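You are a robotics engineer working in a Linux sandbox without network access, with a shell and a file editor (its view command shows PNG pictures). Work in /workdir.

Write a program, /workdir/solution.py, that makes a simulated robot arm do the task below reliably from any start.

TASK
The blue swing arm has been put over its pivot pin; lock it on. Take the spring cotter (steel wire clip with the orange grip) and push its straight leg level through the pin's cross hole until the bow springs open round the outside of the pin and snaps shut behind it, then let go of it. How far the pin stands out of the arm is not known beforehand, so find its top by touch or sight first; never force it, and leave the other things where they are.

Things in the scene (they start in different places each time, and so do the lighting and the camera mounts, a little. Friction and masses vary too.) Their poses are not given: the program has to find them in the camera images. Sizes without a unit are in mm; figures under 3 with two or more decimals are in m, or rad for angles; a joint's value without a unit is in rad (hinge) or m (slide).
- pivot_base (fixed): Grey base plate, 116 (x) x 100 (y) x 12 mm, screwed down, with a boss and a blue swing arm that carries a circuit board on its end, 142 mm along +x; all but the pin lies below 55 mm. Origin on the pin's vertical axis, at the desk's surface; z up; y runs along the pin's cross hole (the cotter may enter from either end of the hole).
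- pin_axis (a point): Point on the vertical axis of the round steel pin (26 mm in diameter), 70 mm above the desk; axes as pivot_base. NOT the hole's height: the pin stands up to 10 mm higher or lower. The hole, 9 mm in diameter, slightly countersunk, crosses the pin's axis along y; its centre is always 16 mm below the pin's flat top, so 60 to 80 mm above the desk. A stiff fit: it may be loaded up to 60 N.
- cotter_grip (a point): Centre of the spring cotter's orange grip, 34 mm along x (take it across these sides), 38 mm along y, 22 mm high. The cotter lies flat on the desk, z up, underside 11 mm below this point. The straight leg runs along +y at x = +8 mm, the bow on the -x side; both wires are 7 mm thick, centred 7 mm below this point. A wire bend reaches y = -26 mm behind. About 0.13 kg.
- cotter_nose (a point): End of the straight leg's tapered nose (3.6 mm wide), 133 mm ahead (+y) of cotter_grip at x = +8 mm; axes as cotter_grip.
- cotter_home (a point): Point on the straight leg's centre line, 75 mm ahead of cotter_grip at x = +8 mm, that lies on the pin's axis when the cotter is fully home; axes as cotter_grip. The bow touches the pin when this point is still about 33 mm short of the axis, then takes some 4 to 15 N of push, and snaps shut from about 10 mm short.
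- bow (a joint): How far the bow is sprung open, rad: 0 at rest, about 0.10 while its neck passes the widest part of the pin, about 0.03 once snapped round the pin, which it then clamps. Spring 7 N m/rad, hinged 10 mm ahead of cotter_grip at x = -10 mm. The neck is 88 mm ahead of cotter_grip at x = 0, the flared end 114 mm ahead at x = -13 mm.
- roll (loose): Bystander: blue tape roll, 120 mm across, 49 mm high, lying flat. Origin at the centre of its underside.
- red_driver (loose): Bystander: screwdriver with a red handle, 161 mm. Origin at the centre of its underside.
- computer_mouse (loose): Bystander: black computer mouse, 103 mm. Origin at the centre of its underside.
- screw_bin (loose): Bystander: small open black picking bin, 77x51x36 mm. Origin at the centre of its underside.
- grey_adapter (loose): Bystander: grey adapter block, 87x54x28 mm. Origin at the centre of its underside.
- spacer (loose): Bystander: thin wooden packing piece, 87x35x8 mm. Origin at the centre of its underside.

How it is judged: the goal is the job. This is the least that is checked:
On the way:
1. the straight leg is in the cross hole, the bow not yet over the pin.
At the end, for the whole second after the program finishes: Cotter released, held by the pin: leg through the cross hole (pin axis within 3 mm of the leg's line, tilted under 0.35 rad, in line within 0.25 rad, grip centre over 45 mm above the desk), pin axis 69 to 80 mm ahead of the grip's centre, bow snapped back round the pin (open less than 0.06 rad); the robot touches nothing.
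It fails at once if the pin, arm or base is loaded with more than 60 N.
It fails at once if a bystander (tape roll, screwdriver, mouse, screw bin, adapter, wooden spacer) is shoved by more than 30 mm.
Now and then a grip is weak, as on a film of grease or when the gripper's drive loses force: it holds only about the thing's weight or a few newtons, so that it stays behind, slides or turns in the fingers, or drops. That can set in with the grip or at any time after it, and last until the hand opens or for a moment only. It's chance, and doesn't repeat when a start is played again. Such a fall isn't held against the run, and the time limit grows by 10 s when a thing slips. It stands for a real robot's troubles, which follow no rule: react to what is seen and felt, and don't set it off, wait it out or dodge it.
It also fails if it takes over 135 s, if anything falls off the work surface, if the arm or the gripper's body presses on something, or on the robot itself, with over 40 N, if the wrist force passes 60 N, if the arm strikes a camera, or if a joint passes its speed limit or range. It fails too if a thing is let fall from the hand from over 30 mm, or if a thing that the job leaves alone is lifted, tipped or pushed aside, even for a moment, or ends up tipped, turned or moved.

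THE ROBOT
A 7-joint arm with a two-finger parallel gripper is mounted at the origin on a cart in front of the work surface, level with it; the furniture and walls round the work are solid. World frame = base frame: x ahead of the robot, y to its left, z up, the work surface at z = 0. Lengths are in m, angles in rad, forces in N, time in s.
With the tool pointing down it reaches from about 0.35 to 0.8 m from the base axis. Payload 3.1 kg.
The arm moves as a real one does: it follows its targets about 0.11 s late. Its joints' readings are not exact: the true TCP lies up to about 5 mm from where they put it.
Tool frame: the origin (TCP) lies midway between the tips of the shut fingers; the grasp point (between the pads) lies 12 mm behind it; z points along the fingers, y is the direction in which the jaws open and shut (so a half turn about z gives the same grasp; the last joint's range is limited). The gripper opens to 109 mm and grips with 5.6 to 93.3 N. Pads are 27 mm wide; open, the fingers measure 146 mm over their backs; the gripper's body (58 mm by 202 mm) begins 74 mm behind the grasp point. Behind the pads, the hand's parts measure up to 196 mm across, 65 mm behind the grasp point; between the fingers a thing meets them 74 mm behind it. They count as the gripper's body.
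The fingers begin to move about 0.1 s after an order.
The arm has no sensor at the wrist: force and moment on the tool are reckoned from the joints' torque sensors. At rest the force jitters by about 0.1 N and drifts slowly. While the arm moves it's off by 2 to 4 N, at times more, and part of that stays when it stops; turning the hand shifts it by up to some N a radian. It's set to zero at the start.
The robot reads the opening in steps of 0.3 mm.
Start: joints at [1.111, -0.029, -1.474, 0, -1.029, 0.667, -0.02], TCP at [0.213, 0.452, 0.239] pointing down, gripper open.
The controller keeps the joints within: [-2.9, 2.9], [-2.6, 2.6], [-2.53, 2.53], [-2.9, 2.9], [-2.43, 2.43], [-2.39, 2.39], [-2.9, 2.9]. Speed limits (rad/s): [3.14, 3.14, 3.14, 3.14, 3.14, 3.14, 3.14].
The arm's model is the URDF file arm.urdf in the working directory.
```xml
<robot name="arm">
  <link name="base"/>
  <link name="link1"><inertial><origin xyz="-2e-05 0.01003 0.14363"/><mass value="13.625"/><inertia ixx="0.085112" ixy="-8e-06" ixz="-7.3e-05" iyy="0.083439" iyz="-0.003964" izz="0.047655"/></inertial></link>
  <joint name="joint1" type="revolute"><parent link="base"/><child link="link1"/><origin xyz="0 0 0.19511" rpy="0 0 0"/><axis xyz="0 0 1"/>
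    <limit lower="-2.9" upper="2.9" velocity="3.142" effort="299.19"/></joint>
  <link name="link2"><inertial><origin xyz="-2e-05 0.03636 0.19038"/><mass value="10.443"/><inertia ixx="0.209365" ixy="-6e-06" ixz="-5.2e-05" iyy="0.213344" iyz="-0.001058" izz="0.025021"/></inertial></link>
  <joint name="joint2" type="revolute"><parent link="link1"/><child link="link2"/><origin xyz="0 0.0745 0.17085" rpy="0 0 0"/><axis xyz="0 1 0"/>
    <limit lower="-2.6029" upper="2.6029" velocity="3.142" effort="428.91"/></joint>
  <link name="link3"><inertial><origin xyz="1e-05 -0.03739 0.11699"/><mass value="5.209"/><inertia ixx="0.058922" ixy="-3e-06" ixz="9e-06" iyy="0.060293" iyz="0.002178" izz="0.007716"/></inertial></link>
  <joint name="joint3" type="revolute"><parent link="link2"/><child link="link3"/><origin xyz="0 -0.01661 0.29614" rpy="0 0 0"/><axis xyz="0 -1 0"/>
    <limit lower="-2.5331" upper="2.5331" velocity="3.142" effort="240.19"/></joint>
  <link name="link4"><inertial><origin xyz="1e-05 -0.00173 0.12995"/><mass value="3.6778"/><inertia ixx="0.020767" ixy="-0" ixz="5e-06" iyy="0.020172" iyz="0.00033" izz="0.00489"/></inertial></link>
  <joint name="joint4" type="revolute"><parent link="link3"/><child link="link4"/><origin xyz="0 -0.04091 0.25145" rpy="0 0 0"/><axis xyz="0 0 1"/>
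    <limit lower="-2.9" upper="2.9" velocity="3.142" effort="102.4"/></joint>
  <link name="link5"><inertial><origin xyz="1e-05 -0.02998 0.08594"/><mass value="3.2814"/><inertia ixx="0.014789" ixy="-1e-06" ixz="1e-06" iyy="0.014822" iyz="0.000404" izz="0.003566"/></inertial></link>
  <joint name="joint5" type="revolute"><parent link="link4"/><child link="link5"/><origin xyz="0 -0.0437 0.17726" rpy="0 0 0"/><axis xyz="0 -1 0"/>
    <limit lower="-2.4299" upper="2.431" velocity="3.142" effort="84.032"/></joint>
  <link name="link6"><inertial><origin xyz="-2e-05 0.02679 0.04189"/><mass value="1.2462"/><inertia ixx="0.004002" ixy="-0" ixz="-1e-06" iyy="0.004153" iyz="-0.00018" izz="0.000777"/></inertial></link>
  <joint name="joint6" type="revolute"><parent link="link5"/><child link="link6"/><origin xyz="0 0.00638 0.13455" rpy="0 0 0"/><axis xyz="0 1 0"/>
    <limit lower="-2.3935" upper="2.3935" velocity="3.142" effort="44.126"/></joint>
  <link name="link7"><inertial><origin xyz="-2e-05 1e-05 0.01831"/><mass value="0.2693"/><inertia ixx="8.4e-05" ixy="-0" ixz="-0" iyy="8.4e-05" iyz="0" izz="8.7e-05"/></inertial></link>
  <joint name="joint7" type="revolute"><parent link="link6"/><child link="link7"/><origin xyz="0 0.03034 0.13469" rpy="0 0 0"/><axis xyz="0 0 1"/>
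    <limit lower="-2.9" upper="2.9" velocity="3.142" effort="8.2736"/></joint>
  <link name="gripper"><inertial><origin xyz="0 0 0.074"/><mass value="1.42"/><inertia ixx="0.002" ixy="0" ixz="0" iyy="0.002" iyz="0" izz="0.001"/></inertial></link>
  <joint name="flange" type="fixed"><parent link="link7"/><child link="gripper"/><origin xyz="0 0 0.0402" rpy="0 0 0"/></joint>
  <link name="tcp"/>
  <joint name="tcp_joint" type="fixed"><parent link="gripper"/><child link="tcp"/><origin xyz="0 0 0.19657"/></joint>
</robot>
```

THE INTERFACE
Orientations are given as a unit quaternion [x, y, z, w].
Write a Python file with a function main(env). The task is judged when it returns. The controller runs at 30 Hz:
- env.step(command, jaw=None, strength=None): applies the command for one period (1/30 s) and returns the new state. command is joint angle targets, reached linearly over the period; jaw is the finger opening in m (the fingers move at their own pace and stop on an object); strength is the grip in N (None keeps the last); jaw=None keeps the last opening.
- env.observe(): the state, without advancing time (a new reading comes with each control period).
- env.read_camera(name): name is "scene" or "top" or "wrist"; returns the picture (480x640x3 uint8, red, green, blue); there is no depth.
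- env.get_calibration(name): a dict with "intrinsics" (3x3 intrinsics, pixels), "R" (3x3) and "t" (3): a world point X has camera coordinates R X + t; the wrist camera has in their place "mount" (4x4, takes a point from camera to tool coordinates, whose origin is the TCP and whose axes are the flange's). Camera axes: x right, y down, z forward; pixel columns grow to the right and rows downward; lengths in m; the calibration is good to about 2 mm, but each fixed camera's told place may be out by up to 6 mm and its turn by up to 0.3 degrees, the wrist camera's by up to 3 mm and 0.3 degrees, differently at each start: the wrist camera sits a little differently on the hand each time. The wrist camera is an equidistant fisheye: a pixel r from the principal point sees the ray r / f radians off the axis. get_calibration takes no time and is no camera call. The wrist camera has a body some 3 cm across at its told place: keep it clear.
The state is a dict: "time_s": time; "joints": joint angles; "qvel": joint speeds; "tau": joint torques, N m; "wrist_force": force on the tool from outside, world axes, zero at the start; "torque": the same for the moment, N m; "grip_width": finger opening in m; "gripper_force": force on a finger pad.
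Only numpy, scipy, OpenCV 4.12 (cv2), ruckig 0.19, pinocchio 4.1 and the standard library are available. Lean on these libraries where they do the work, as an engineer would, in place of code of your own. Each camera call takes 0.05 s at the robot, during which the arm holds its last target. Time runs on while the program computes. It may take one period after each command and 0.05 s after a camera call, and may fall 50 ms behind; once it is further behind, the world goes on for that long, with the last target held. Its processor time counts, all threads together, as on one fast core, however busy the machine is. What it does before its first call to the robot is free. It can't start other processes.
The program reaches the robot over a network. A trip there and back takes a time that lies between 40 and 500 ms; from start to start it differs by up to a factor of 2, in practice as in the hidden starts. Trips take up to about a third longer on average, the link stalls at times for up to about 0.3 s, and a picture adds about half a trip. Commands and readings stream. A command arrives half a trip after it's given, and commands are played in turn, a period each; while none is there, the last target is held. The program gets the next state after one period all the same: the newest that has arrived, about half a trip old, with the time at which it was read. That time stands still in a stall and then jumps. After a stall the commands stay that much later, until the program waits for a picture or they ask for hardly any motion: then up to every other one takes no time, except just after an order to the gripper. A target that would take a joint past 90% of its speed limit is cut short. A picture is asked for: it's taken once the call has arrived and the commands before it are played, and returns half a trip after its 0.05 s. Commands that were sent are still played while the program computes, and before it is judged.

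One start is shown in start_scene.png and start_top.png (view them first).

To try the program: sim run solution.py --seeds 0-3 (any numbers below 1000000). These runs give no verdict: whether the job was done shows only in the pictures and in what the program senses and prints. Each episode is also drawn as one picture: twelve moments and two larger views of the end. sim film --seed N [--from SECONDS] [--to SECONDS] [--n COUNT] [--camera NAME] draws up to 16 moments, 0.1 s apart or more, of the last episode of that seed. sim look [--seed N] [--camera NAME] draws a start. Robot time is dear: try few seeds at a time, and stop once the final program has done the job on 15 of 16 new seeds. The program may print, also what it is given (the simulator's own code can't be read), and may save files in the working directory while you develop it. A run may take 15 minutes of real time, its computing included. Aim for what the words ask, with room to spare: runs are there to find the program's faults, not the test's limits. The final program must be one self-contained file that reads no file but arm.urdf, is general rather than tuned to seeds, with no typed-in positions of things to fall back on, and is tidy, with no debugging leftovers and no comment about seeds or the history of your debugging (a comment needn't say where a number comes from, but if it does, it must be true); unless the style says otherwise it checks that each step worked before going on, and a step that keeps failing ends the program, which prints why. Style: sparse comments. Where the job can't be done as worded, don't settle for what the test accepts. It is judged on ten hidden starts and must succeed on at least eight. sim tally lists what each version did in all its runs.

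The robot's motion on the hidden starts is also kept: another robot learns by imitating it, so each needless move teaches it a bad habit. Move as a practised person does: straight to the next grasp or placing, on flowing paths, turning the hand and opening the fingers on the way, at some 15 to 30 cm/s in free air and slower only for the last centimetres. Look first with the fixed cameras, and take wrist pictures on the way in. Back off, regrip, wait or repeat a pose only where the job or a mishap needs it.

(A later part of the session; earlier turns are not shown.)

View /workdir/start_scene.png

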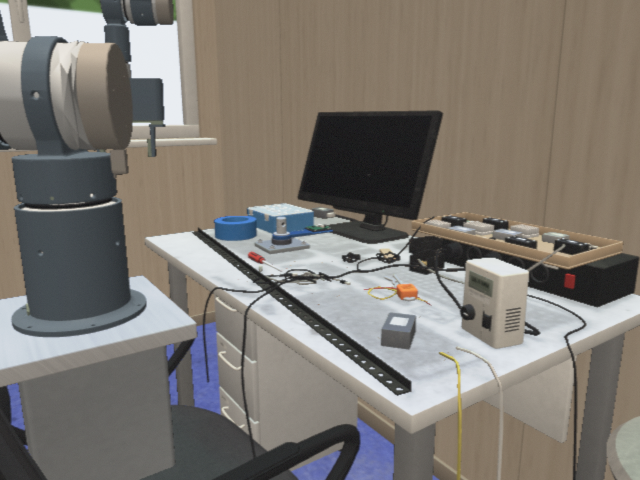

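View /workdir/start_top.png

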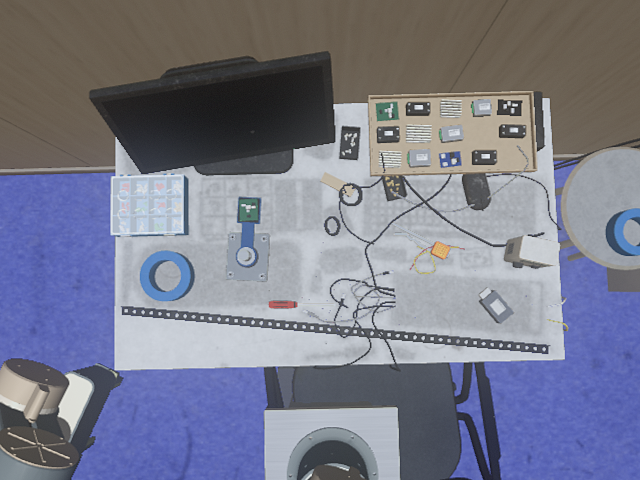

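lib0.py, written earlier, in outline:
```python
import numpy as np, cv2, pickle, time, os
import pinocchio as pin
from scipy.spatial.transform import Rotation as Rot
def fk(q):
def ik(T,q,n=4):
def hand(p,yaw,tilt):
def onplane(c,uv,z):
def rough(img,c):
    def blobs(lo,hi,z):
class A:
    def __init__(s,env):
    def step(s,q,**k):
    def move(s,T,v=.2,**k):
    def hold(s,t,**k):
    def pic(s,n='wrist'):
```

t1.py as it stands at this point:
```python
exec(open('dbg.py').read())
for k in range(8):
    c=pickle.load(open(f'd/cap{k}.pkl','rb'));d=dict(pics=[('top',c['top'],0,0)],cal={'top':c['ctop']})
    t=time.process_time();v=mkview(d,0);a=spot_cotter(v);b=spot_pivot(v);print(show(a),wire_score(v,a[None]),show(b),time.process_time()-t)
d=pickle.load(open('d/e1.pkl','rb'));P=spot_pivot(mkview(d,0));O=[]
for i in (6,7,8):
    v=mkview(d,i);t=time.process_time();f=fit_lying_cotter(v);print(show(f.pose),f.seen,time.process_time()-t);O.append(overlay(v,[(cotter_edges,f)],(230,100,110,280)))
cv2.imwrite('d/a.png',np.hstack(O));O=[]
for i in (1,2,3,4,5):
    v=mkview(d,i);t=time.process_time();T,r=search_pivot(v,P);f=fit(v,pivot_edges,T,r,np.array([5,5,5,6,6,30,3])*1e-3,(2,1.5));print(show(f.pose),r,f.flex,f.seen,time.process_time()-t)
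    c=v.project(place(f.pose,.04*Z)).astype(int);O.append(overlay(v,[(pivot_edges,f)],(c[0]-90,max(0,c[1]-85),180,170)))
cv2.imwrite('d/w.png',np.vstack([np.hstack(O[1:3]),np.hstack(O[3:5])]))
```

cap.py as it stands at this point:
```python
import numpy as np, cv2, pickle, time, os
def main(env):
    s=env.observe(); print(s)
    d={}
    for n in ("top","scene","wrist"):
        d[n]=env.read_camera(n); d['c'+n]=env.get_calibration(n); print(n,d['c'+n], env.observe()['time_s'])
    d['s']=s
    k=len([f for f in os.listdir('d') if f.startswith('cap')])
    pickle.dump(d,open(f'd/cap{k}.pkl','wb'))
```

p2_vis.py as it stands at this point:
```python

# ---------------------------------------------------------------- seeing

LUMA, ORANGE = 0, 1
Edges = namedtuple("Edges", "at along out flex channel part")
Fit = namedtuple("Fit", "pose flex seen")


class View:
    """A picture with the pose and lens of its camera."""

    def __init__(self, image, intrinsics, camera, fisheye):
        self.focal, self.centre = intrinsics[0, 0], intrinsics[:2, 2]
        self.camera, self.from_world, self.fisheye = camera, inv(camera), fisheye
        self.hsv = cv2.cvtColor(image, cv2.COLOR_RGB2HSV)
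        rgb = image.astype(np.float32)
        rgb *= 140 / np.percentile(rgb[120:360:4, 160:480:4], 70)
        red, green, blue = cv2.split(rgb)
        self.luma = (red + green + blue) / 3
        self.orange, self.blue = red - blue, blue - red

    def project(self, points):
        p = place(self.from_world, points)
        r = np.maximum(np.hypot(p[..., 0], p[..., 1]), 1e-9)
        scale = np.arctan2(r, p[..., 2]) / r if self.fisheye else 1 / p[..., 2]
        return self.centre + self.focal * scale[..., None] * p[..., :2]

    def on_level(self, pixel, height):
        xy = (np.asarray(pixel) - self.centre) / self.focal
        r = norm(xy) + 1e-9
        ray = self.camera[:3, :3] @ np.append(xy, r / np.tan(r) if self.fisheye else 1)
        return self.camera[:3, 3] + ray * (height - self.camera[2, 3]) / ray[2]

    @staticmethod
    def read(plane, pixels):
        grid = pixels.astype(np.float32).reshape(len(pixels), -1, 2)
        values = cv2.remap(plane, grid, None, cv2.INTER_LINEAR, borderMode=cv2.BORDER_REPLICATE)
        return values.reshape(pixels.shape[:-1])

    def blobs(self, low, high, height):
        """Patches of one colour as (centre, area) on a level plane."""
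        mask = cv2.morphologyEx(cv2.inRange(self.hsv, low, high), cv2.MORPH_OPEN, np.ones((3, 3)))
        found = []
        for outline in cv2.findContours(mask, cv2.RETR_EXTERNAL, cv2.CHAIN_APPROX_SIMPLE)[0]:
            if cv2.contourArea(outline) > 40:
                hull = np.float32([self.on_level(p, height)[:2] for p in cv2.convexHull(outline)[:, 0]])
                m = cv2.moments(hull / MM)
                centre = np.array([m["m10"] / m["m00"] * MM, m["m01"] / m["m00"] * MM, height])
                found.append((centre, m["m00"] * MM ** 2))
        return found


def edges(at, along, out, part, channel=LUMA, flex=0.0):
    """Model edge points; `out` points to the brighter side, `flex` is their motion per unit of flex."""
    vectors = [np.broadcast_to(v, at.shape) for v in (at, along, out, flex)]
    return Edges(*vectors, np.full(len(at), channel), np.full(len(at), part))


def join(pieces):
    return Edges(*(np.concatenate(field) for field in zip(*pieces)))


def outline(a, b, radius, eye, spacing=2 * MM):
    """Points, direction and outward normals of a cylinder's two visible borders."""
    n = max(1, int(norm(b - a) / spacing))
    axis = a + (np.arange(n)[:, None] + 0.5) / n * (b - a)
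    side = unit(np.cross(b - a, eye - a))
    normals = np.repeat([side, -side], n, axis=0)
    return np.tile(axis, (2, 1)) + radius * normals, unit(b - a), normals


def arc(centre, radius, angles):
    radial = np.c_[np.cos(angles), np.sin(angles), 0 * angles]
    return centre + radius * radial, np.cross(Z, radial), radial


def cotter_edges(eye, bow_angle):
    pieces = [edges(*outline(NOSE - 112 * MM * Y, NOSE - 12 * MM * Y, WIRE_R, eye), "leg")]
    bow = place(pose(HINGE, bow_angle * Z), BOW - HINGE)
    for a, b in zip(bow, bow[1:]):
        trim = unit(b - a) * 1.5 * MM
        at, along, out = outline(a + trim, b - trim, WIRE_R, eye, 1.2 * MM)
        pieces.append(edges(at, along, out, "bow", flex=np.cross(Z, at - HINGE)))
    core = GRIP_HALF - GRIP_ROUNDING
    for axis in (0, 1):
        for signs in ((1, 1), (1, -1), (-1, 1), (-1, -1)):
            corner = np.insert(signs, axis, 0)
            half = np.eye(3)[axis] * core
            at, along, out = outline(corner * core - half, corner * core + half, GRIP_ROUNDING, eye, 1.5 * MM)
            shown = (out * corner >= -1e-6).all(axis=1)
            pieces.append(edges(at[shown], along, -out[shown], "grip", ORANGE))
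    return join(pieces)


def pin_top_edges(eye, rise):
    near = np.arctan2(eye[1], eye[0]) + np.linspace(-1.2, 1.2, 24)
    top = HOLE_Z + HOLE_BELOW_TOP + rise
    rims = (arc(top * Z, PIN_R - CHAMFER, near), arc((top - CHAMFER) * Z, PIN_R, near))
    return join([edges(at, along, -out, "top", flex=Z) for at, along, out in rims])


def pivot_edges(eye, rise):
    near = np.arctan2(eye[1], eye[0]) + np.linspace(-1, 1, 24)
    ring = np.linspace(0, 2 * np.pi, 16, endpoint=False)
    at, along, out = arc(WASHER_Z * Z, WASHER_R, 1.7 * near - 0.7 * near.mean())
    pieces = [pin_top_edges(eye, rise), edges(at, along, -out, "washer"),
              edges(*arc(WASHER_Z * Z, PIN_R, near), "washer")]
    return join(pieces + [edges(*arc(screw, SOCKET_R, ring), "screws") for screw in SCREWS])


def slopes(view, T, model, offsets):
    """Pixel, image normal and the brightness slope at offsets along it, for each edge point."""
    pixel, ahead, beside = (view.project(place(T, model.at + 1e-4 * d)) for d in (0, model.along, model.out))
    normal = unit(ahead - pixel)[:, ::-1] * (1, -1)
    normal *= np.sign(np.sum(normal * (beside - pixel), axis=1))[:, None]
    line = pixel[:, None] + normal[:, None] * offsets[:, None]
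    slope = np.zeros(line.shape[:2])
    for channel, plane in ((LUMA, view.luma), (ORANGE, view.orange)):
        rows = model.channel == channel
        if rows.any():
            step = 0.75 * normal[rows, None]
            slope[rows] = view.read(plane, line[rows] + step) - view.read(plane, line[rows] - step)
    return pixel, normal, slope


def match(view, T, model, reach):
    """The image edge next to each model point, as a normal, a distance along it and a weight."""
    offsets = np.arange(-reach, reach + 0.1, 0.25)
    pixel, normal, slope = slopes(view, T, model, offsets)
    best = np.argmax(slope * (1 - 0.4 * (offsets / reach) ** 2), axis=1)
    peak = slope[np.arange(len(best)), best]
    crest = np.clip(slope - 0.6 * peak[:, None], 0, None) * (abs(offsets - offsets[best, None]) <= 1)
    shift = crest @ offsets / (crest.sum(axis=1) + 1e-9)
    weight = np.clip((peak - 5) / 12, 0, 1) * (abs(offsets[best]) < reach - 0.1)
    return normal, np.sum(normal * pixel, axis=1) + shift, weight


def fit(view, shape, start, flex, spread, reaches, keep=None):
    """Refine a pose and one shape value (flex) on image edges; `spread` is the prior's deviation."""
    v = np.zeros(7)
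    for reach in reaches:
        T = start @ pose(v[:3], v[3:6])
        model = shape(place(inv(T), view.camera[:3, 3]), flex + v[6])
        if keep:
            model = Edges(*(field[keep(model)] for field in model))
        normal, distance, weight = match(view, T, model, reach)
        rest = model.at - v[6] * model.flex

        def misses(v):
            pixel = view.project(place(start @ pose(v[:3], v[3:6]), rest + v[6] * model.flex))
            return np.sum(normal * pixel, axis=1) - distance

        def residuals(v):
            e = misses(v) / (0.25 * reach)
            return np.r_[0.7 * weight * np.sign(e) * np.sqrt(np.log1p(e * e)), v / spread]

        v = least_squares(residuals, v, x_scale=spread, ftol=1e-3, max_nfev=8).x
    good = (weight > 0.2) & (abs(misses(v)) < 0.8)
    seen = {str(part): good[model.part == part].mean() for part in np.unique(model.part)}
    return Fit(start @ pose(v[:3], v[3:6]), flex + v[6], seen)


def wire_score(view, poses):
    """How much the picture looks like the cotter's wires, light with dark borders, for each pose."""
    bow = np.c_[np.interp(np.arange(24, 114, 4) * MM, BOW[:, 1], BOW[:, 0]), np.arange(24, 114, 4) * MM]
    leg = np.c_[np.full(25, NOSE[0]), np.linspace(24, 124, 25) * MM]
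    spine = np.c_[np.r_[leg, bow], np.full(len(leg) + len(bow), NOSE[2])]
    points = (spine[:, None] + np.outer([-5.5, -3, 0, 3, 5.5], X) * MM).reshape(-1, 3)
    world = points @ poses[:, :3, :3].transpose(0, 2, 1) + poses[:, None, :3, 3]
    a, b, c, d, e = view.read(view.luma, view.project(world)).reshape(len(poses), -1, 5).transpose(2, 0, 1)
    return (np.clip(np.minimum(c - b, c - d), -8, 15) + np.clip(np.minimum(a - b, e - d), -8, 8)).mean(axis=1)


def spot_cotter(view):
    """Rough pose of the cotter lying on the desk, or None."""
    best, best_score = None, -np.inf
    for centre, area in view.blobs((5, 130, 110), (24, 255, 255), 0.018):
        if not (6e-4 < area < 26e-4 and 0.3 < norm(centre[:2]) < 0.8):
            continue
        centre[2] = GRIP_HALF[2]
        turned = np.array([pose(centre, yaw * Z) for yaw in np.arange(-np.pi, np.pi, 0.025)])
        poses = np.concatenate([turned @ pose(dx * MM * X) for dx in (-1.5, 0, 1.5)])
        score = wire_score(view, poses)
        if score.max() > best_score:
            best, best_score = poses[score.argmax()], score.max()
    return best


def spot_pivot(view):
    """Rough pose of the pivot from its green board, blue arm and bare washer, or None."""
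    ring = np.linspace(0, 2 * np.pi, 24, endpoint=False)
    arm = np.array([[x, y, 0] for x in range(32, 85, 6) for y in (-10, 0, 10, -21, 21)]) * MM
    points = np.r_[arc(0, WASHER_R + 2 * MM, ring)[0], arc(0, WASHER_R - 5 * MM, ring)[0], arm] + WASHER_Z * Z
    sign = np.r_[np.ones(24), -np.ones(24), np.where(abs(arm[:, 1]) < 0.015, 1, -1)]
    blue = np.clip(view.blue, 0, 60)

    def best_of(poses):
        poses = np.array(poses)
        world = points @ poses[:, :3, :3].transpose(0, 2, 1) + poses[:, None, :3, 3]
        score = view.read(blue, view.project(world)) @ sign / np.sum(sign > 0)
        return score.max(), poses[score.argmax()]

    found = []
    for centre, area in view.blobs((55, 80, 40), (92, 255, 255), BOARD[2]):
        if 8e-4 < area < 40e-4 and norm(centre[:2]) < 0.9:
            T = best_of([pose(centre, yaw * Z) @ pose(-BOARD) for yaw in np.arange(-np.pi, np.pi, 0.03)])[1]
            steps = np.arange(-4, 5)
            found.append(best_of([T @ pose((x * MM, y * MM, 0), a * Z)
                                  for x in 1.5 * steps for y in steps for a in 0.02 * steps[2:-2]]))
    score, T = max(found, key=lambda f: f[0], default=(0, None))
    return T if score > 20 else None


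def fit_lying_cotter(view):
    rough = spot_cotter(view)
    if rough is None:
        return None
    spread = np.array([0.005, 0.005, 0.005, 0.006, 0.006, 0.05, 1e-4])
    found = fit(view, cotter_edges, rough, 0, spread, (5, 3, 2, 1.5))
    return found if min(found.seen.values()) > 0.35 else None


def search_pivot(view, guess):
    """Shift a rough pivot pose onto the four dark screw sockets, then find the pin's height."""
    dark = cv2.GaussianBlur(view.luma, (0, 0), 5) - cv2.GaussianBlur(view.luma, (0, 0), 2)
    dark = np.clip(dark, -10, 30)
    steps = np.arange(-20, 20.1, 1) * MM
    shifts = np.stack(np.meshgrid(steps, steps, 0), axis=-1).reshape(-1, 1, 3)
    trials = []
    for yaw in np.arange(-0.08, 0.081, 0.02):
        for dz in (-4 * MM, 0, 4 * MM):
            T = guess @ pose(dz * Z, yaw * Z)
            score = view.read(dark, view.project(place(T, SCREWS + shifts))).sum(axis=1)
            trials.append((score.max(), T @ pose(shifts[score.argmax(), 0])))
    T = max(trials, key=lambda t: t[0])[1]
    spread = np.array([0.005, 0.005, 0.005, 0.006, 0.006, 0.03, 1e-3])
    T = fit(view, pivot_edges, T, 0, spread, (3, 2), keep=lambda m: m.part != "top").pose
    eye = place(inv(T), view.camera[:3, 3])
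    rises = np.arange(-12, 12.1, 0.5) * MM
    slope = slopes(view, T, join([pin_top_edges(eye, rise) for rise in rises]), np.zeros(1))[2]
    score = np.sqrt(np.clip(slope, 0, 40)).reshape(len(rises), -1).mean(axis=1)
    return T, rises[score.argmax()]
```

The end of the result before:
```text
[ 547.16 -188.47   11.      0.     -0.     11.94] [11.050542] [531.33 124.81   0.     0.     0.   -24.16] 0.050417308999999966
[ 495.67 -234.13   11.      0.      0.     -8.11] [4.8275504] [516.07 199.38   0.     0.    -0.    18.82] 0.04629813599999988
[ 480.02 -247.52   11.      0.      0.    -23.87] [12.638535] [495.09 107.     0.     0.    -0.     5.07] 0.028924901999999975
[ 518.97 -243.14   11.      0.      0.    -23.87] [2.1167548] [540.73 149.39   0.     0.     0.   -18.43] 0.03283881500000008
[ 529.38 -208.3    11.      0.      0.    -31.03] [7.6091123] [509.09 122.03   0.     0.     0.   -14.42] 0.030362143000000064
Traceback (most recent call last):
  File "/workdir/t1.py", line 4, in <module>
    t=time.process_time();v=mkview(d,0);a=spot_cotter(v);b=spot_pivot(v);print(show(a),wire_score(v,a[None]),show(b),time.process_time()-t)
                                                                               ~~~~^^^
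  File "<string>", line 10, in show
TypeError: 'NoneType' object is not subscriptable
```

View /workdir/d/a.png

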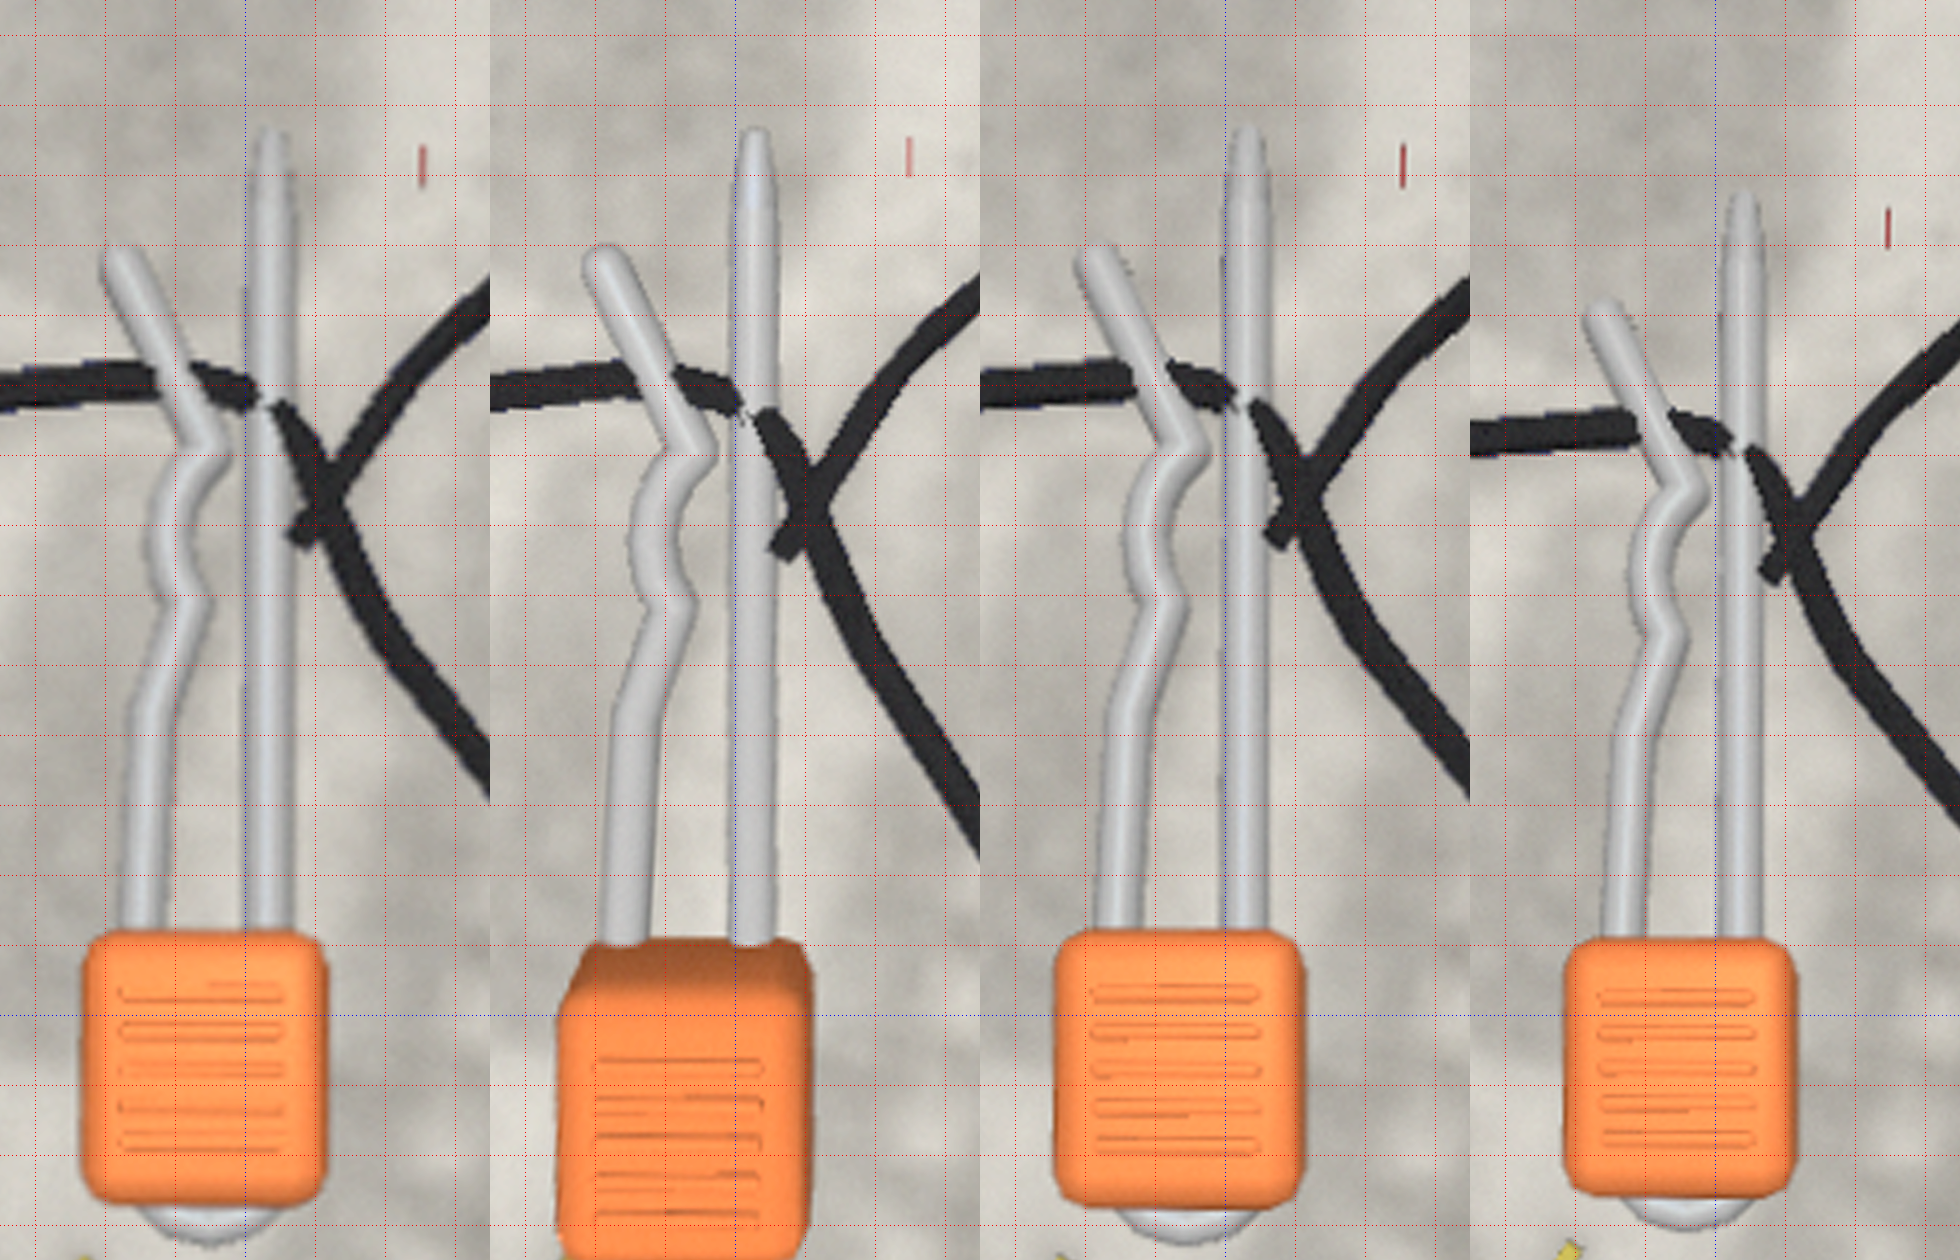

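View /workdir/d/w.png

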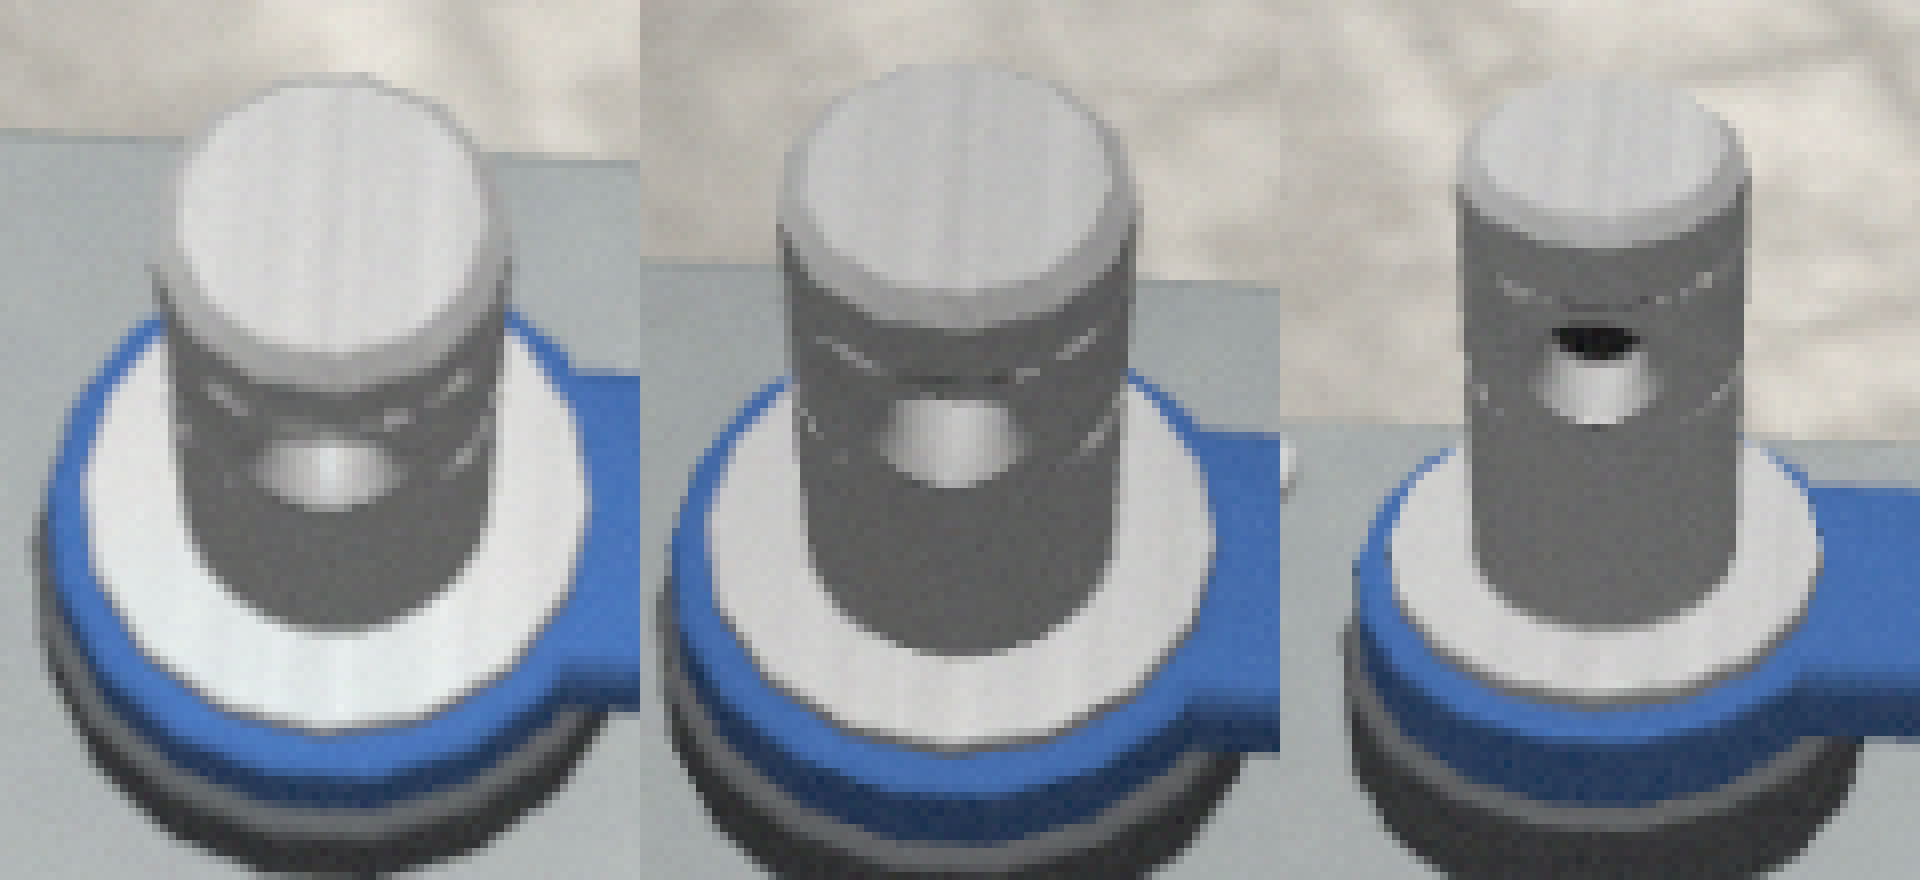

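```bash
cd /workdir; cat > t2.py <<'E'
exec(open('dbg.py').read())
from lib0 import rough
O=[]
for k in range(8):
    c=pickle.load(open(f'd/cap{k}.pkl','rb'));d=dict(pics=[('top',c['top'],0,0)],cal={'top':c['ctop']})
    v=mkview(d,0);o,g=rough(c['top'],c['ctop']);x,y=v.project(o).astype(int)
    print(np.median(v.hsv[y-3:y+4,x-3:x+4],axis=(0,1)),np.median(v.im[y-3:y+4,x-3:x+4],axis=(0,1)),end=' ');a,b=v.project(g).astype(int);print(np.median(v.hsv[b-7:b+8,a-7:a+8],axis=(0,1)))
    f=lambda im:cv2.resize(im[y-35:y+35,x-65:x+15],None,fx=6,fy=6,interpolation=cv2.INTER_NEAREST)
    bl=np.clip((v.blue-np.median(v.blue[y-35:y+35,x-65:x+15]))*8+128,0,255).astype(np.uint8)
    O.append(np.hstack([f(v.im[...,::-1]),f(cv2.merge([bl]*3))]))
cv2.imwrite('d/a.png',np.vstack([np.hstack(O[i:i+2]) for i in range(0,8,2)]))
E
python3 t2.py
```

View /workdir/d/a.png

```text
[ 14. 149. 235.] [235. 162.  96.] [ 74. 113. 122.]
[ 14. 158. 219.] [219. 144.  83.] [ 73. 119. 117.]
[ 13. 146. 235.] [235. 158.  99.] [ 75. 113. 120.]
[ 17. 148. 216.] [216. 159.  90.] [ 78. 121. 111.]
[ 15. 153. 233.] [233. 163.  93.] [ 75. 117. 121.]
[ 20. 133. 217.] [217. 182. 106.] [ 77. 119. 109.]
[ 19. 138. 218.] [218. 172.  99.] [ 79. 121. 112.]
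[ 17. 127. 209.] [209. 158. 102.] [105.  58. 132.]
```

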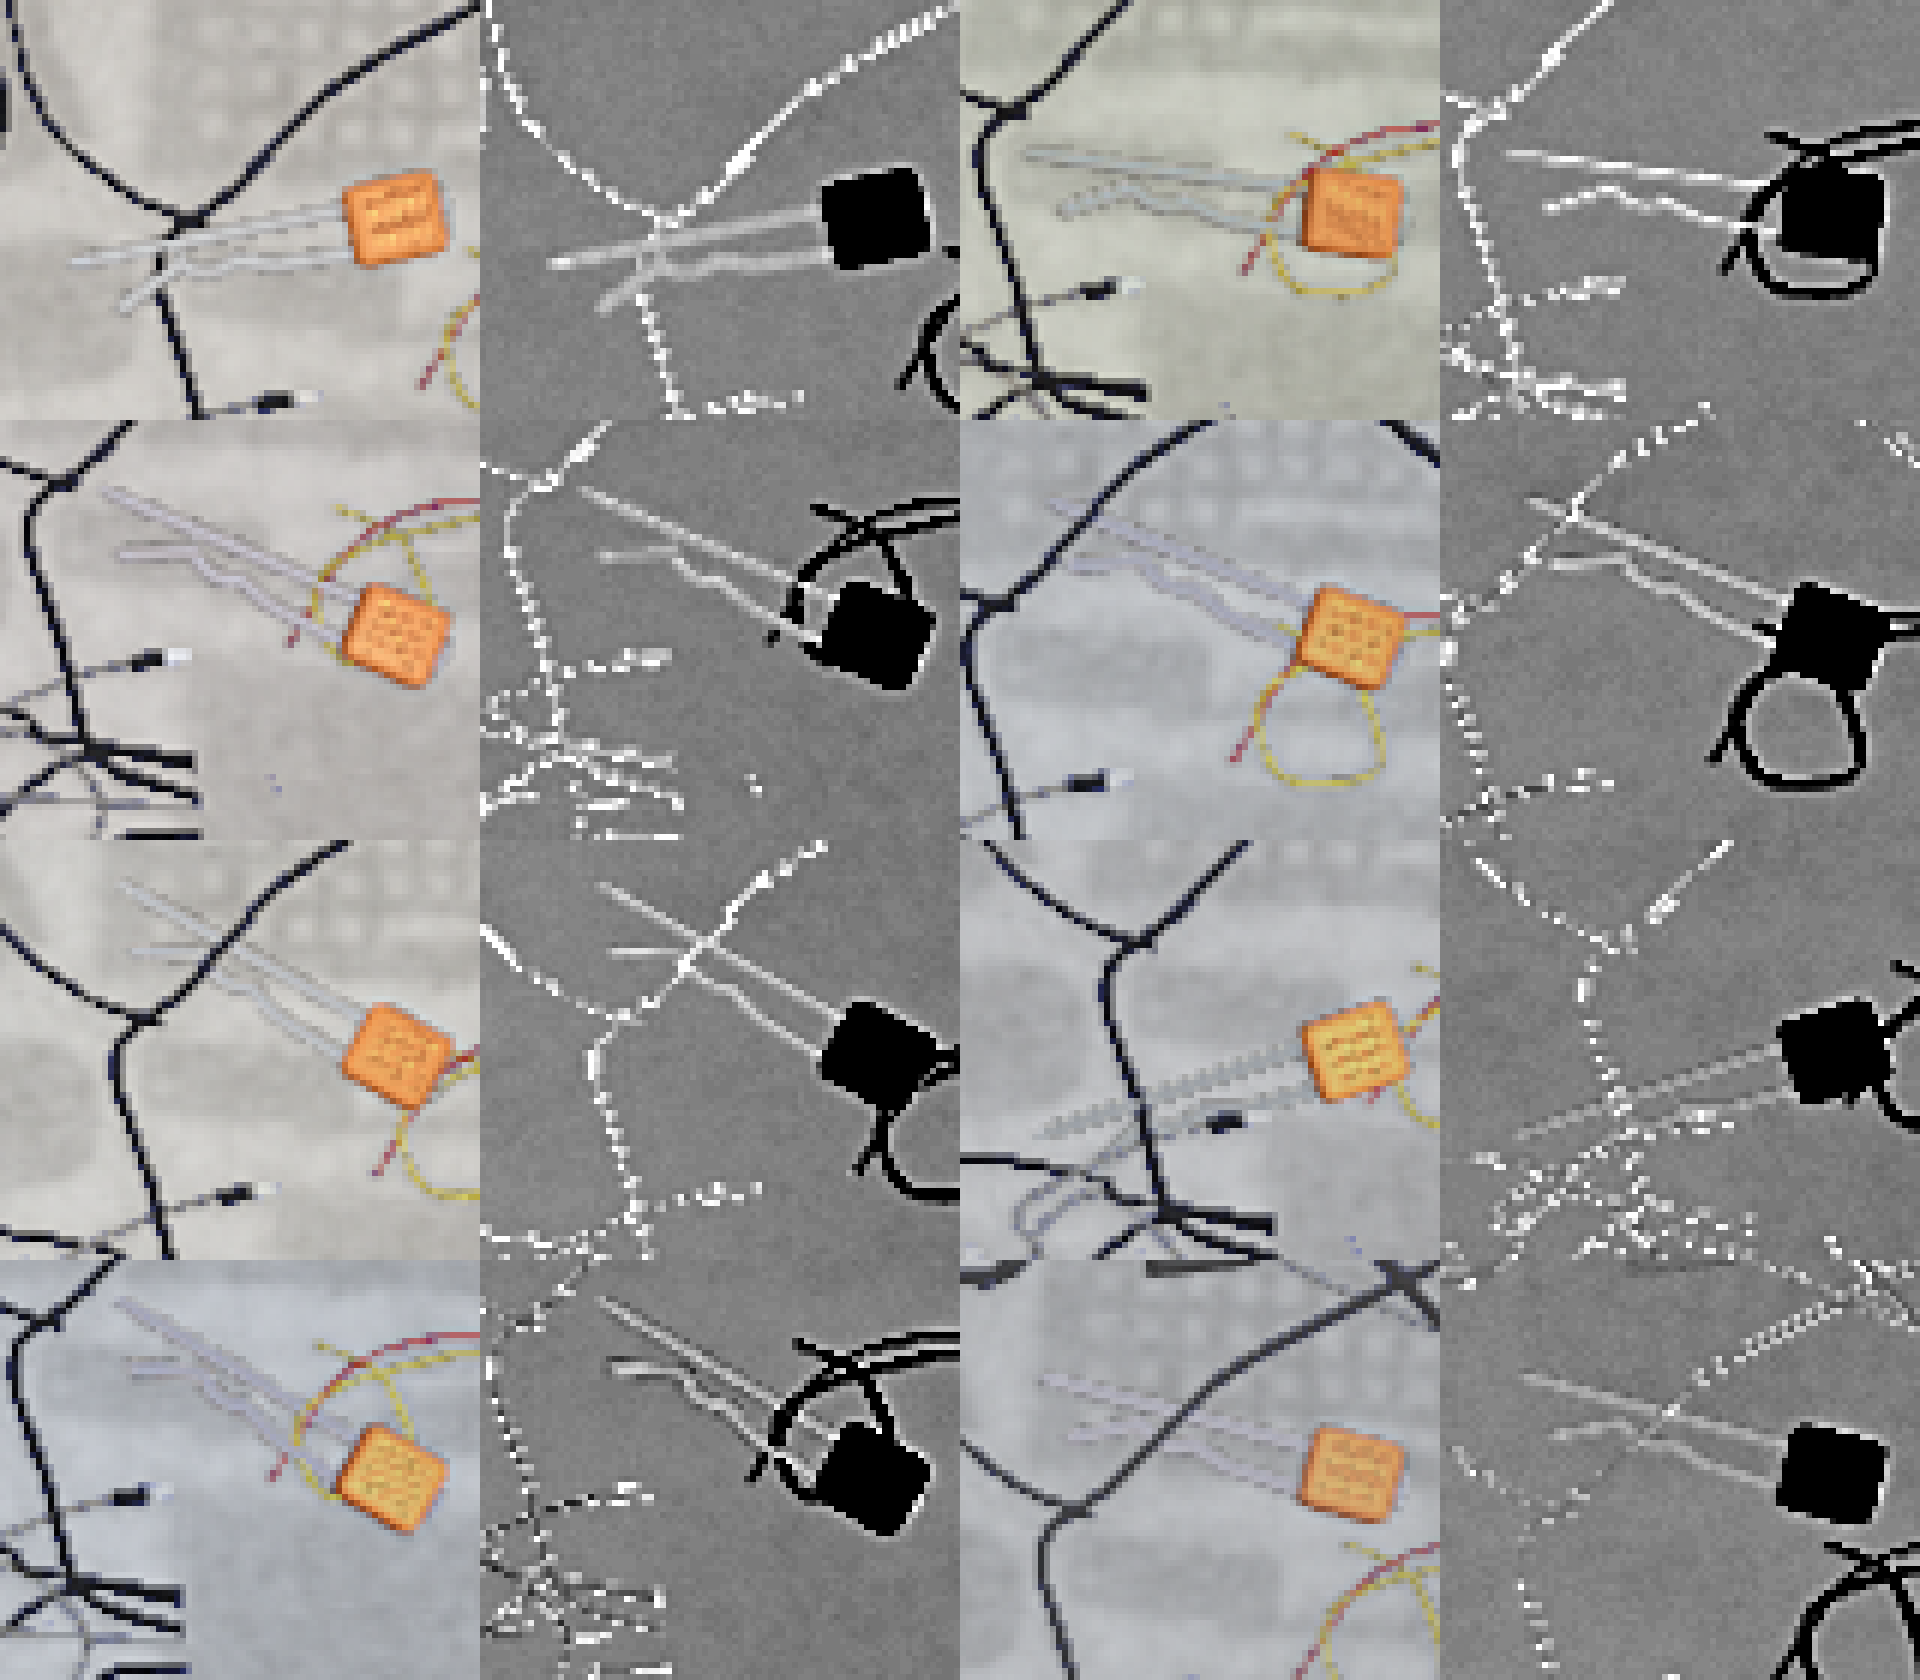

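```bash
cd /workdir; python3 - <<'E'
s=open('p2_vis.py').read()
s=s.replace('''        self.hsv = cv2.cvtColor(image, cv2.COLOR_RGB2HSV)
        rgb = image.astype(np.float32)
        rgb *= 140 / np.percentile(rgb[120:360:4, 160:480:4], 70)
        red, green, blue = cv2.split(rgb)
''','''        desk = np.percentile(image[100:340:4, 160:480:4].reshape(-1, 3), 70, axis=0)
        rgb = cv2.transform(image.astype(np.float32), np.diag(140 / desk))
        self.hsv = cv2.cvtColor(cv2.convertScaleAbs(rgb), cv2.COLOR_RGB2HSV)
        red, green, blue = cv2.split(rgb)
''')
a=s.index('    a, b, c, d, e = view.read');b=s.index('def spot_cotter')
s=s[:a]+'''    pixels = view.project(world)
    luma, blue = (view.read(plane, pixels).reshape(len(poses), -1, 5).T for plane in (view.luma, view.blue))
    shaded = np.clip(luma[2] - np.maximum(luma[1], luma[3]), -5, 10)
    bluish = np.clip(blue[2] - np.maximum(blue[0], blue[4]), -2, 4)
    return (0.3 * shaded + bluish).mean(axis=0)


'''+s[b:]
s=s.replace("light with dark borders","bluish with dark borders").replace("(5, 130, 110), (24, 255, 255)","(4, 100, 80), (26, 255, 255)").replace("(55, 80, 40), (92, 255, 255)","(55, 70, 25), (92, 255, 255)")
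open('p2_vis.py','w').write(s)
E
python3 t1.py
```

View /workdir/d/w.png

```text
[ 547.3  -188.29   11.      0.     -0.     11.94] [6.429765] [530.15 120.7    0.     0.     0.   -20.72] 0.03588400699999994
[ 495.78 -234.89   11.      0.      0.     -8.11] [4.9968395] [515.66 200.08   0.     0.    -0.    18.82] 0.030931854000000092
[ 480.09 -247.96   11.      0.      0.    -23.87] [6.420305] [494.82 106.91   0.     0.    -0.     5.07] 0.02395897800000002
[ 518.93 -242.21   11.      0.      0.    -23.87] [4.0635395] [541.3  149.42   0.     0.     0.   -18.43] 0.03177706399999991
[ 529.35 -208.43   11.      0.      0.    -31.03] [5.3743057] [509.54 121.99   0.     0.     0.   -13.84] 0.031178123999999974
[ 496.89 -193.82   11.      0.     -0.     17.67] [2.2083127] [524.54 185.51   0.     0.     0.   -10.98] 0.029231312999999925
[ 475.29 -246.38   11.      0.      0.    -31.03] [4.1218095] [538.14 182.32   0.     0.     0.   -10.98] 0.030344923000000135
Traceback (most recent call last):
  File "/workdir/t1.py", line 4, in <module>
    t=time.process_time();v=mkview(d,0);a=spot_cotter(v);b=spot_pivot(v);print(show(a),wire_score(v,a[None]),show(b),time.process_time()-t)
                                                                                                             ~~~~^^^
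  File "<string>", line 10, in show
TypeError: 'NoneType' object is not subscriptable
```

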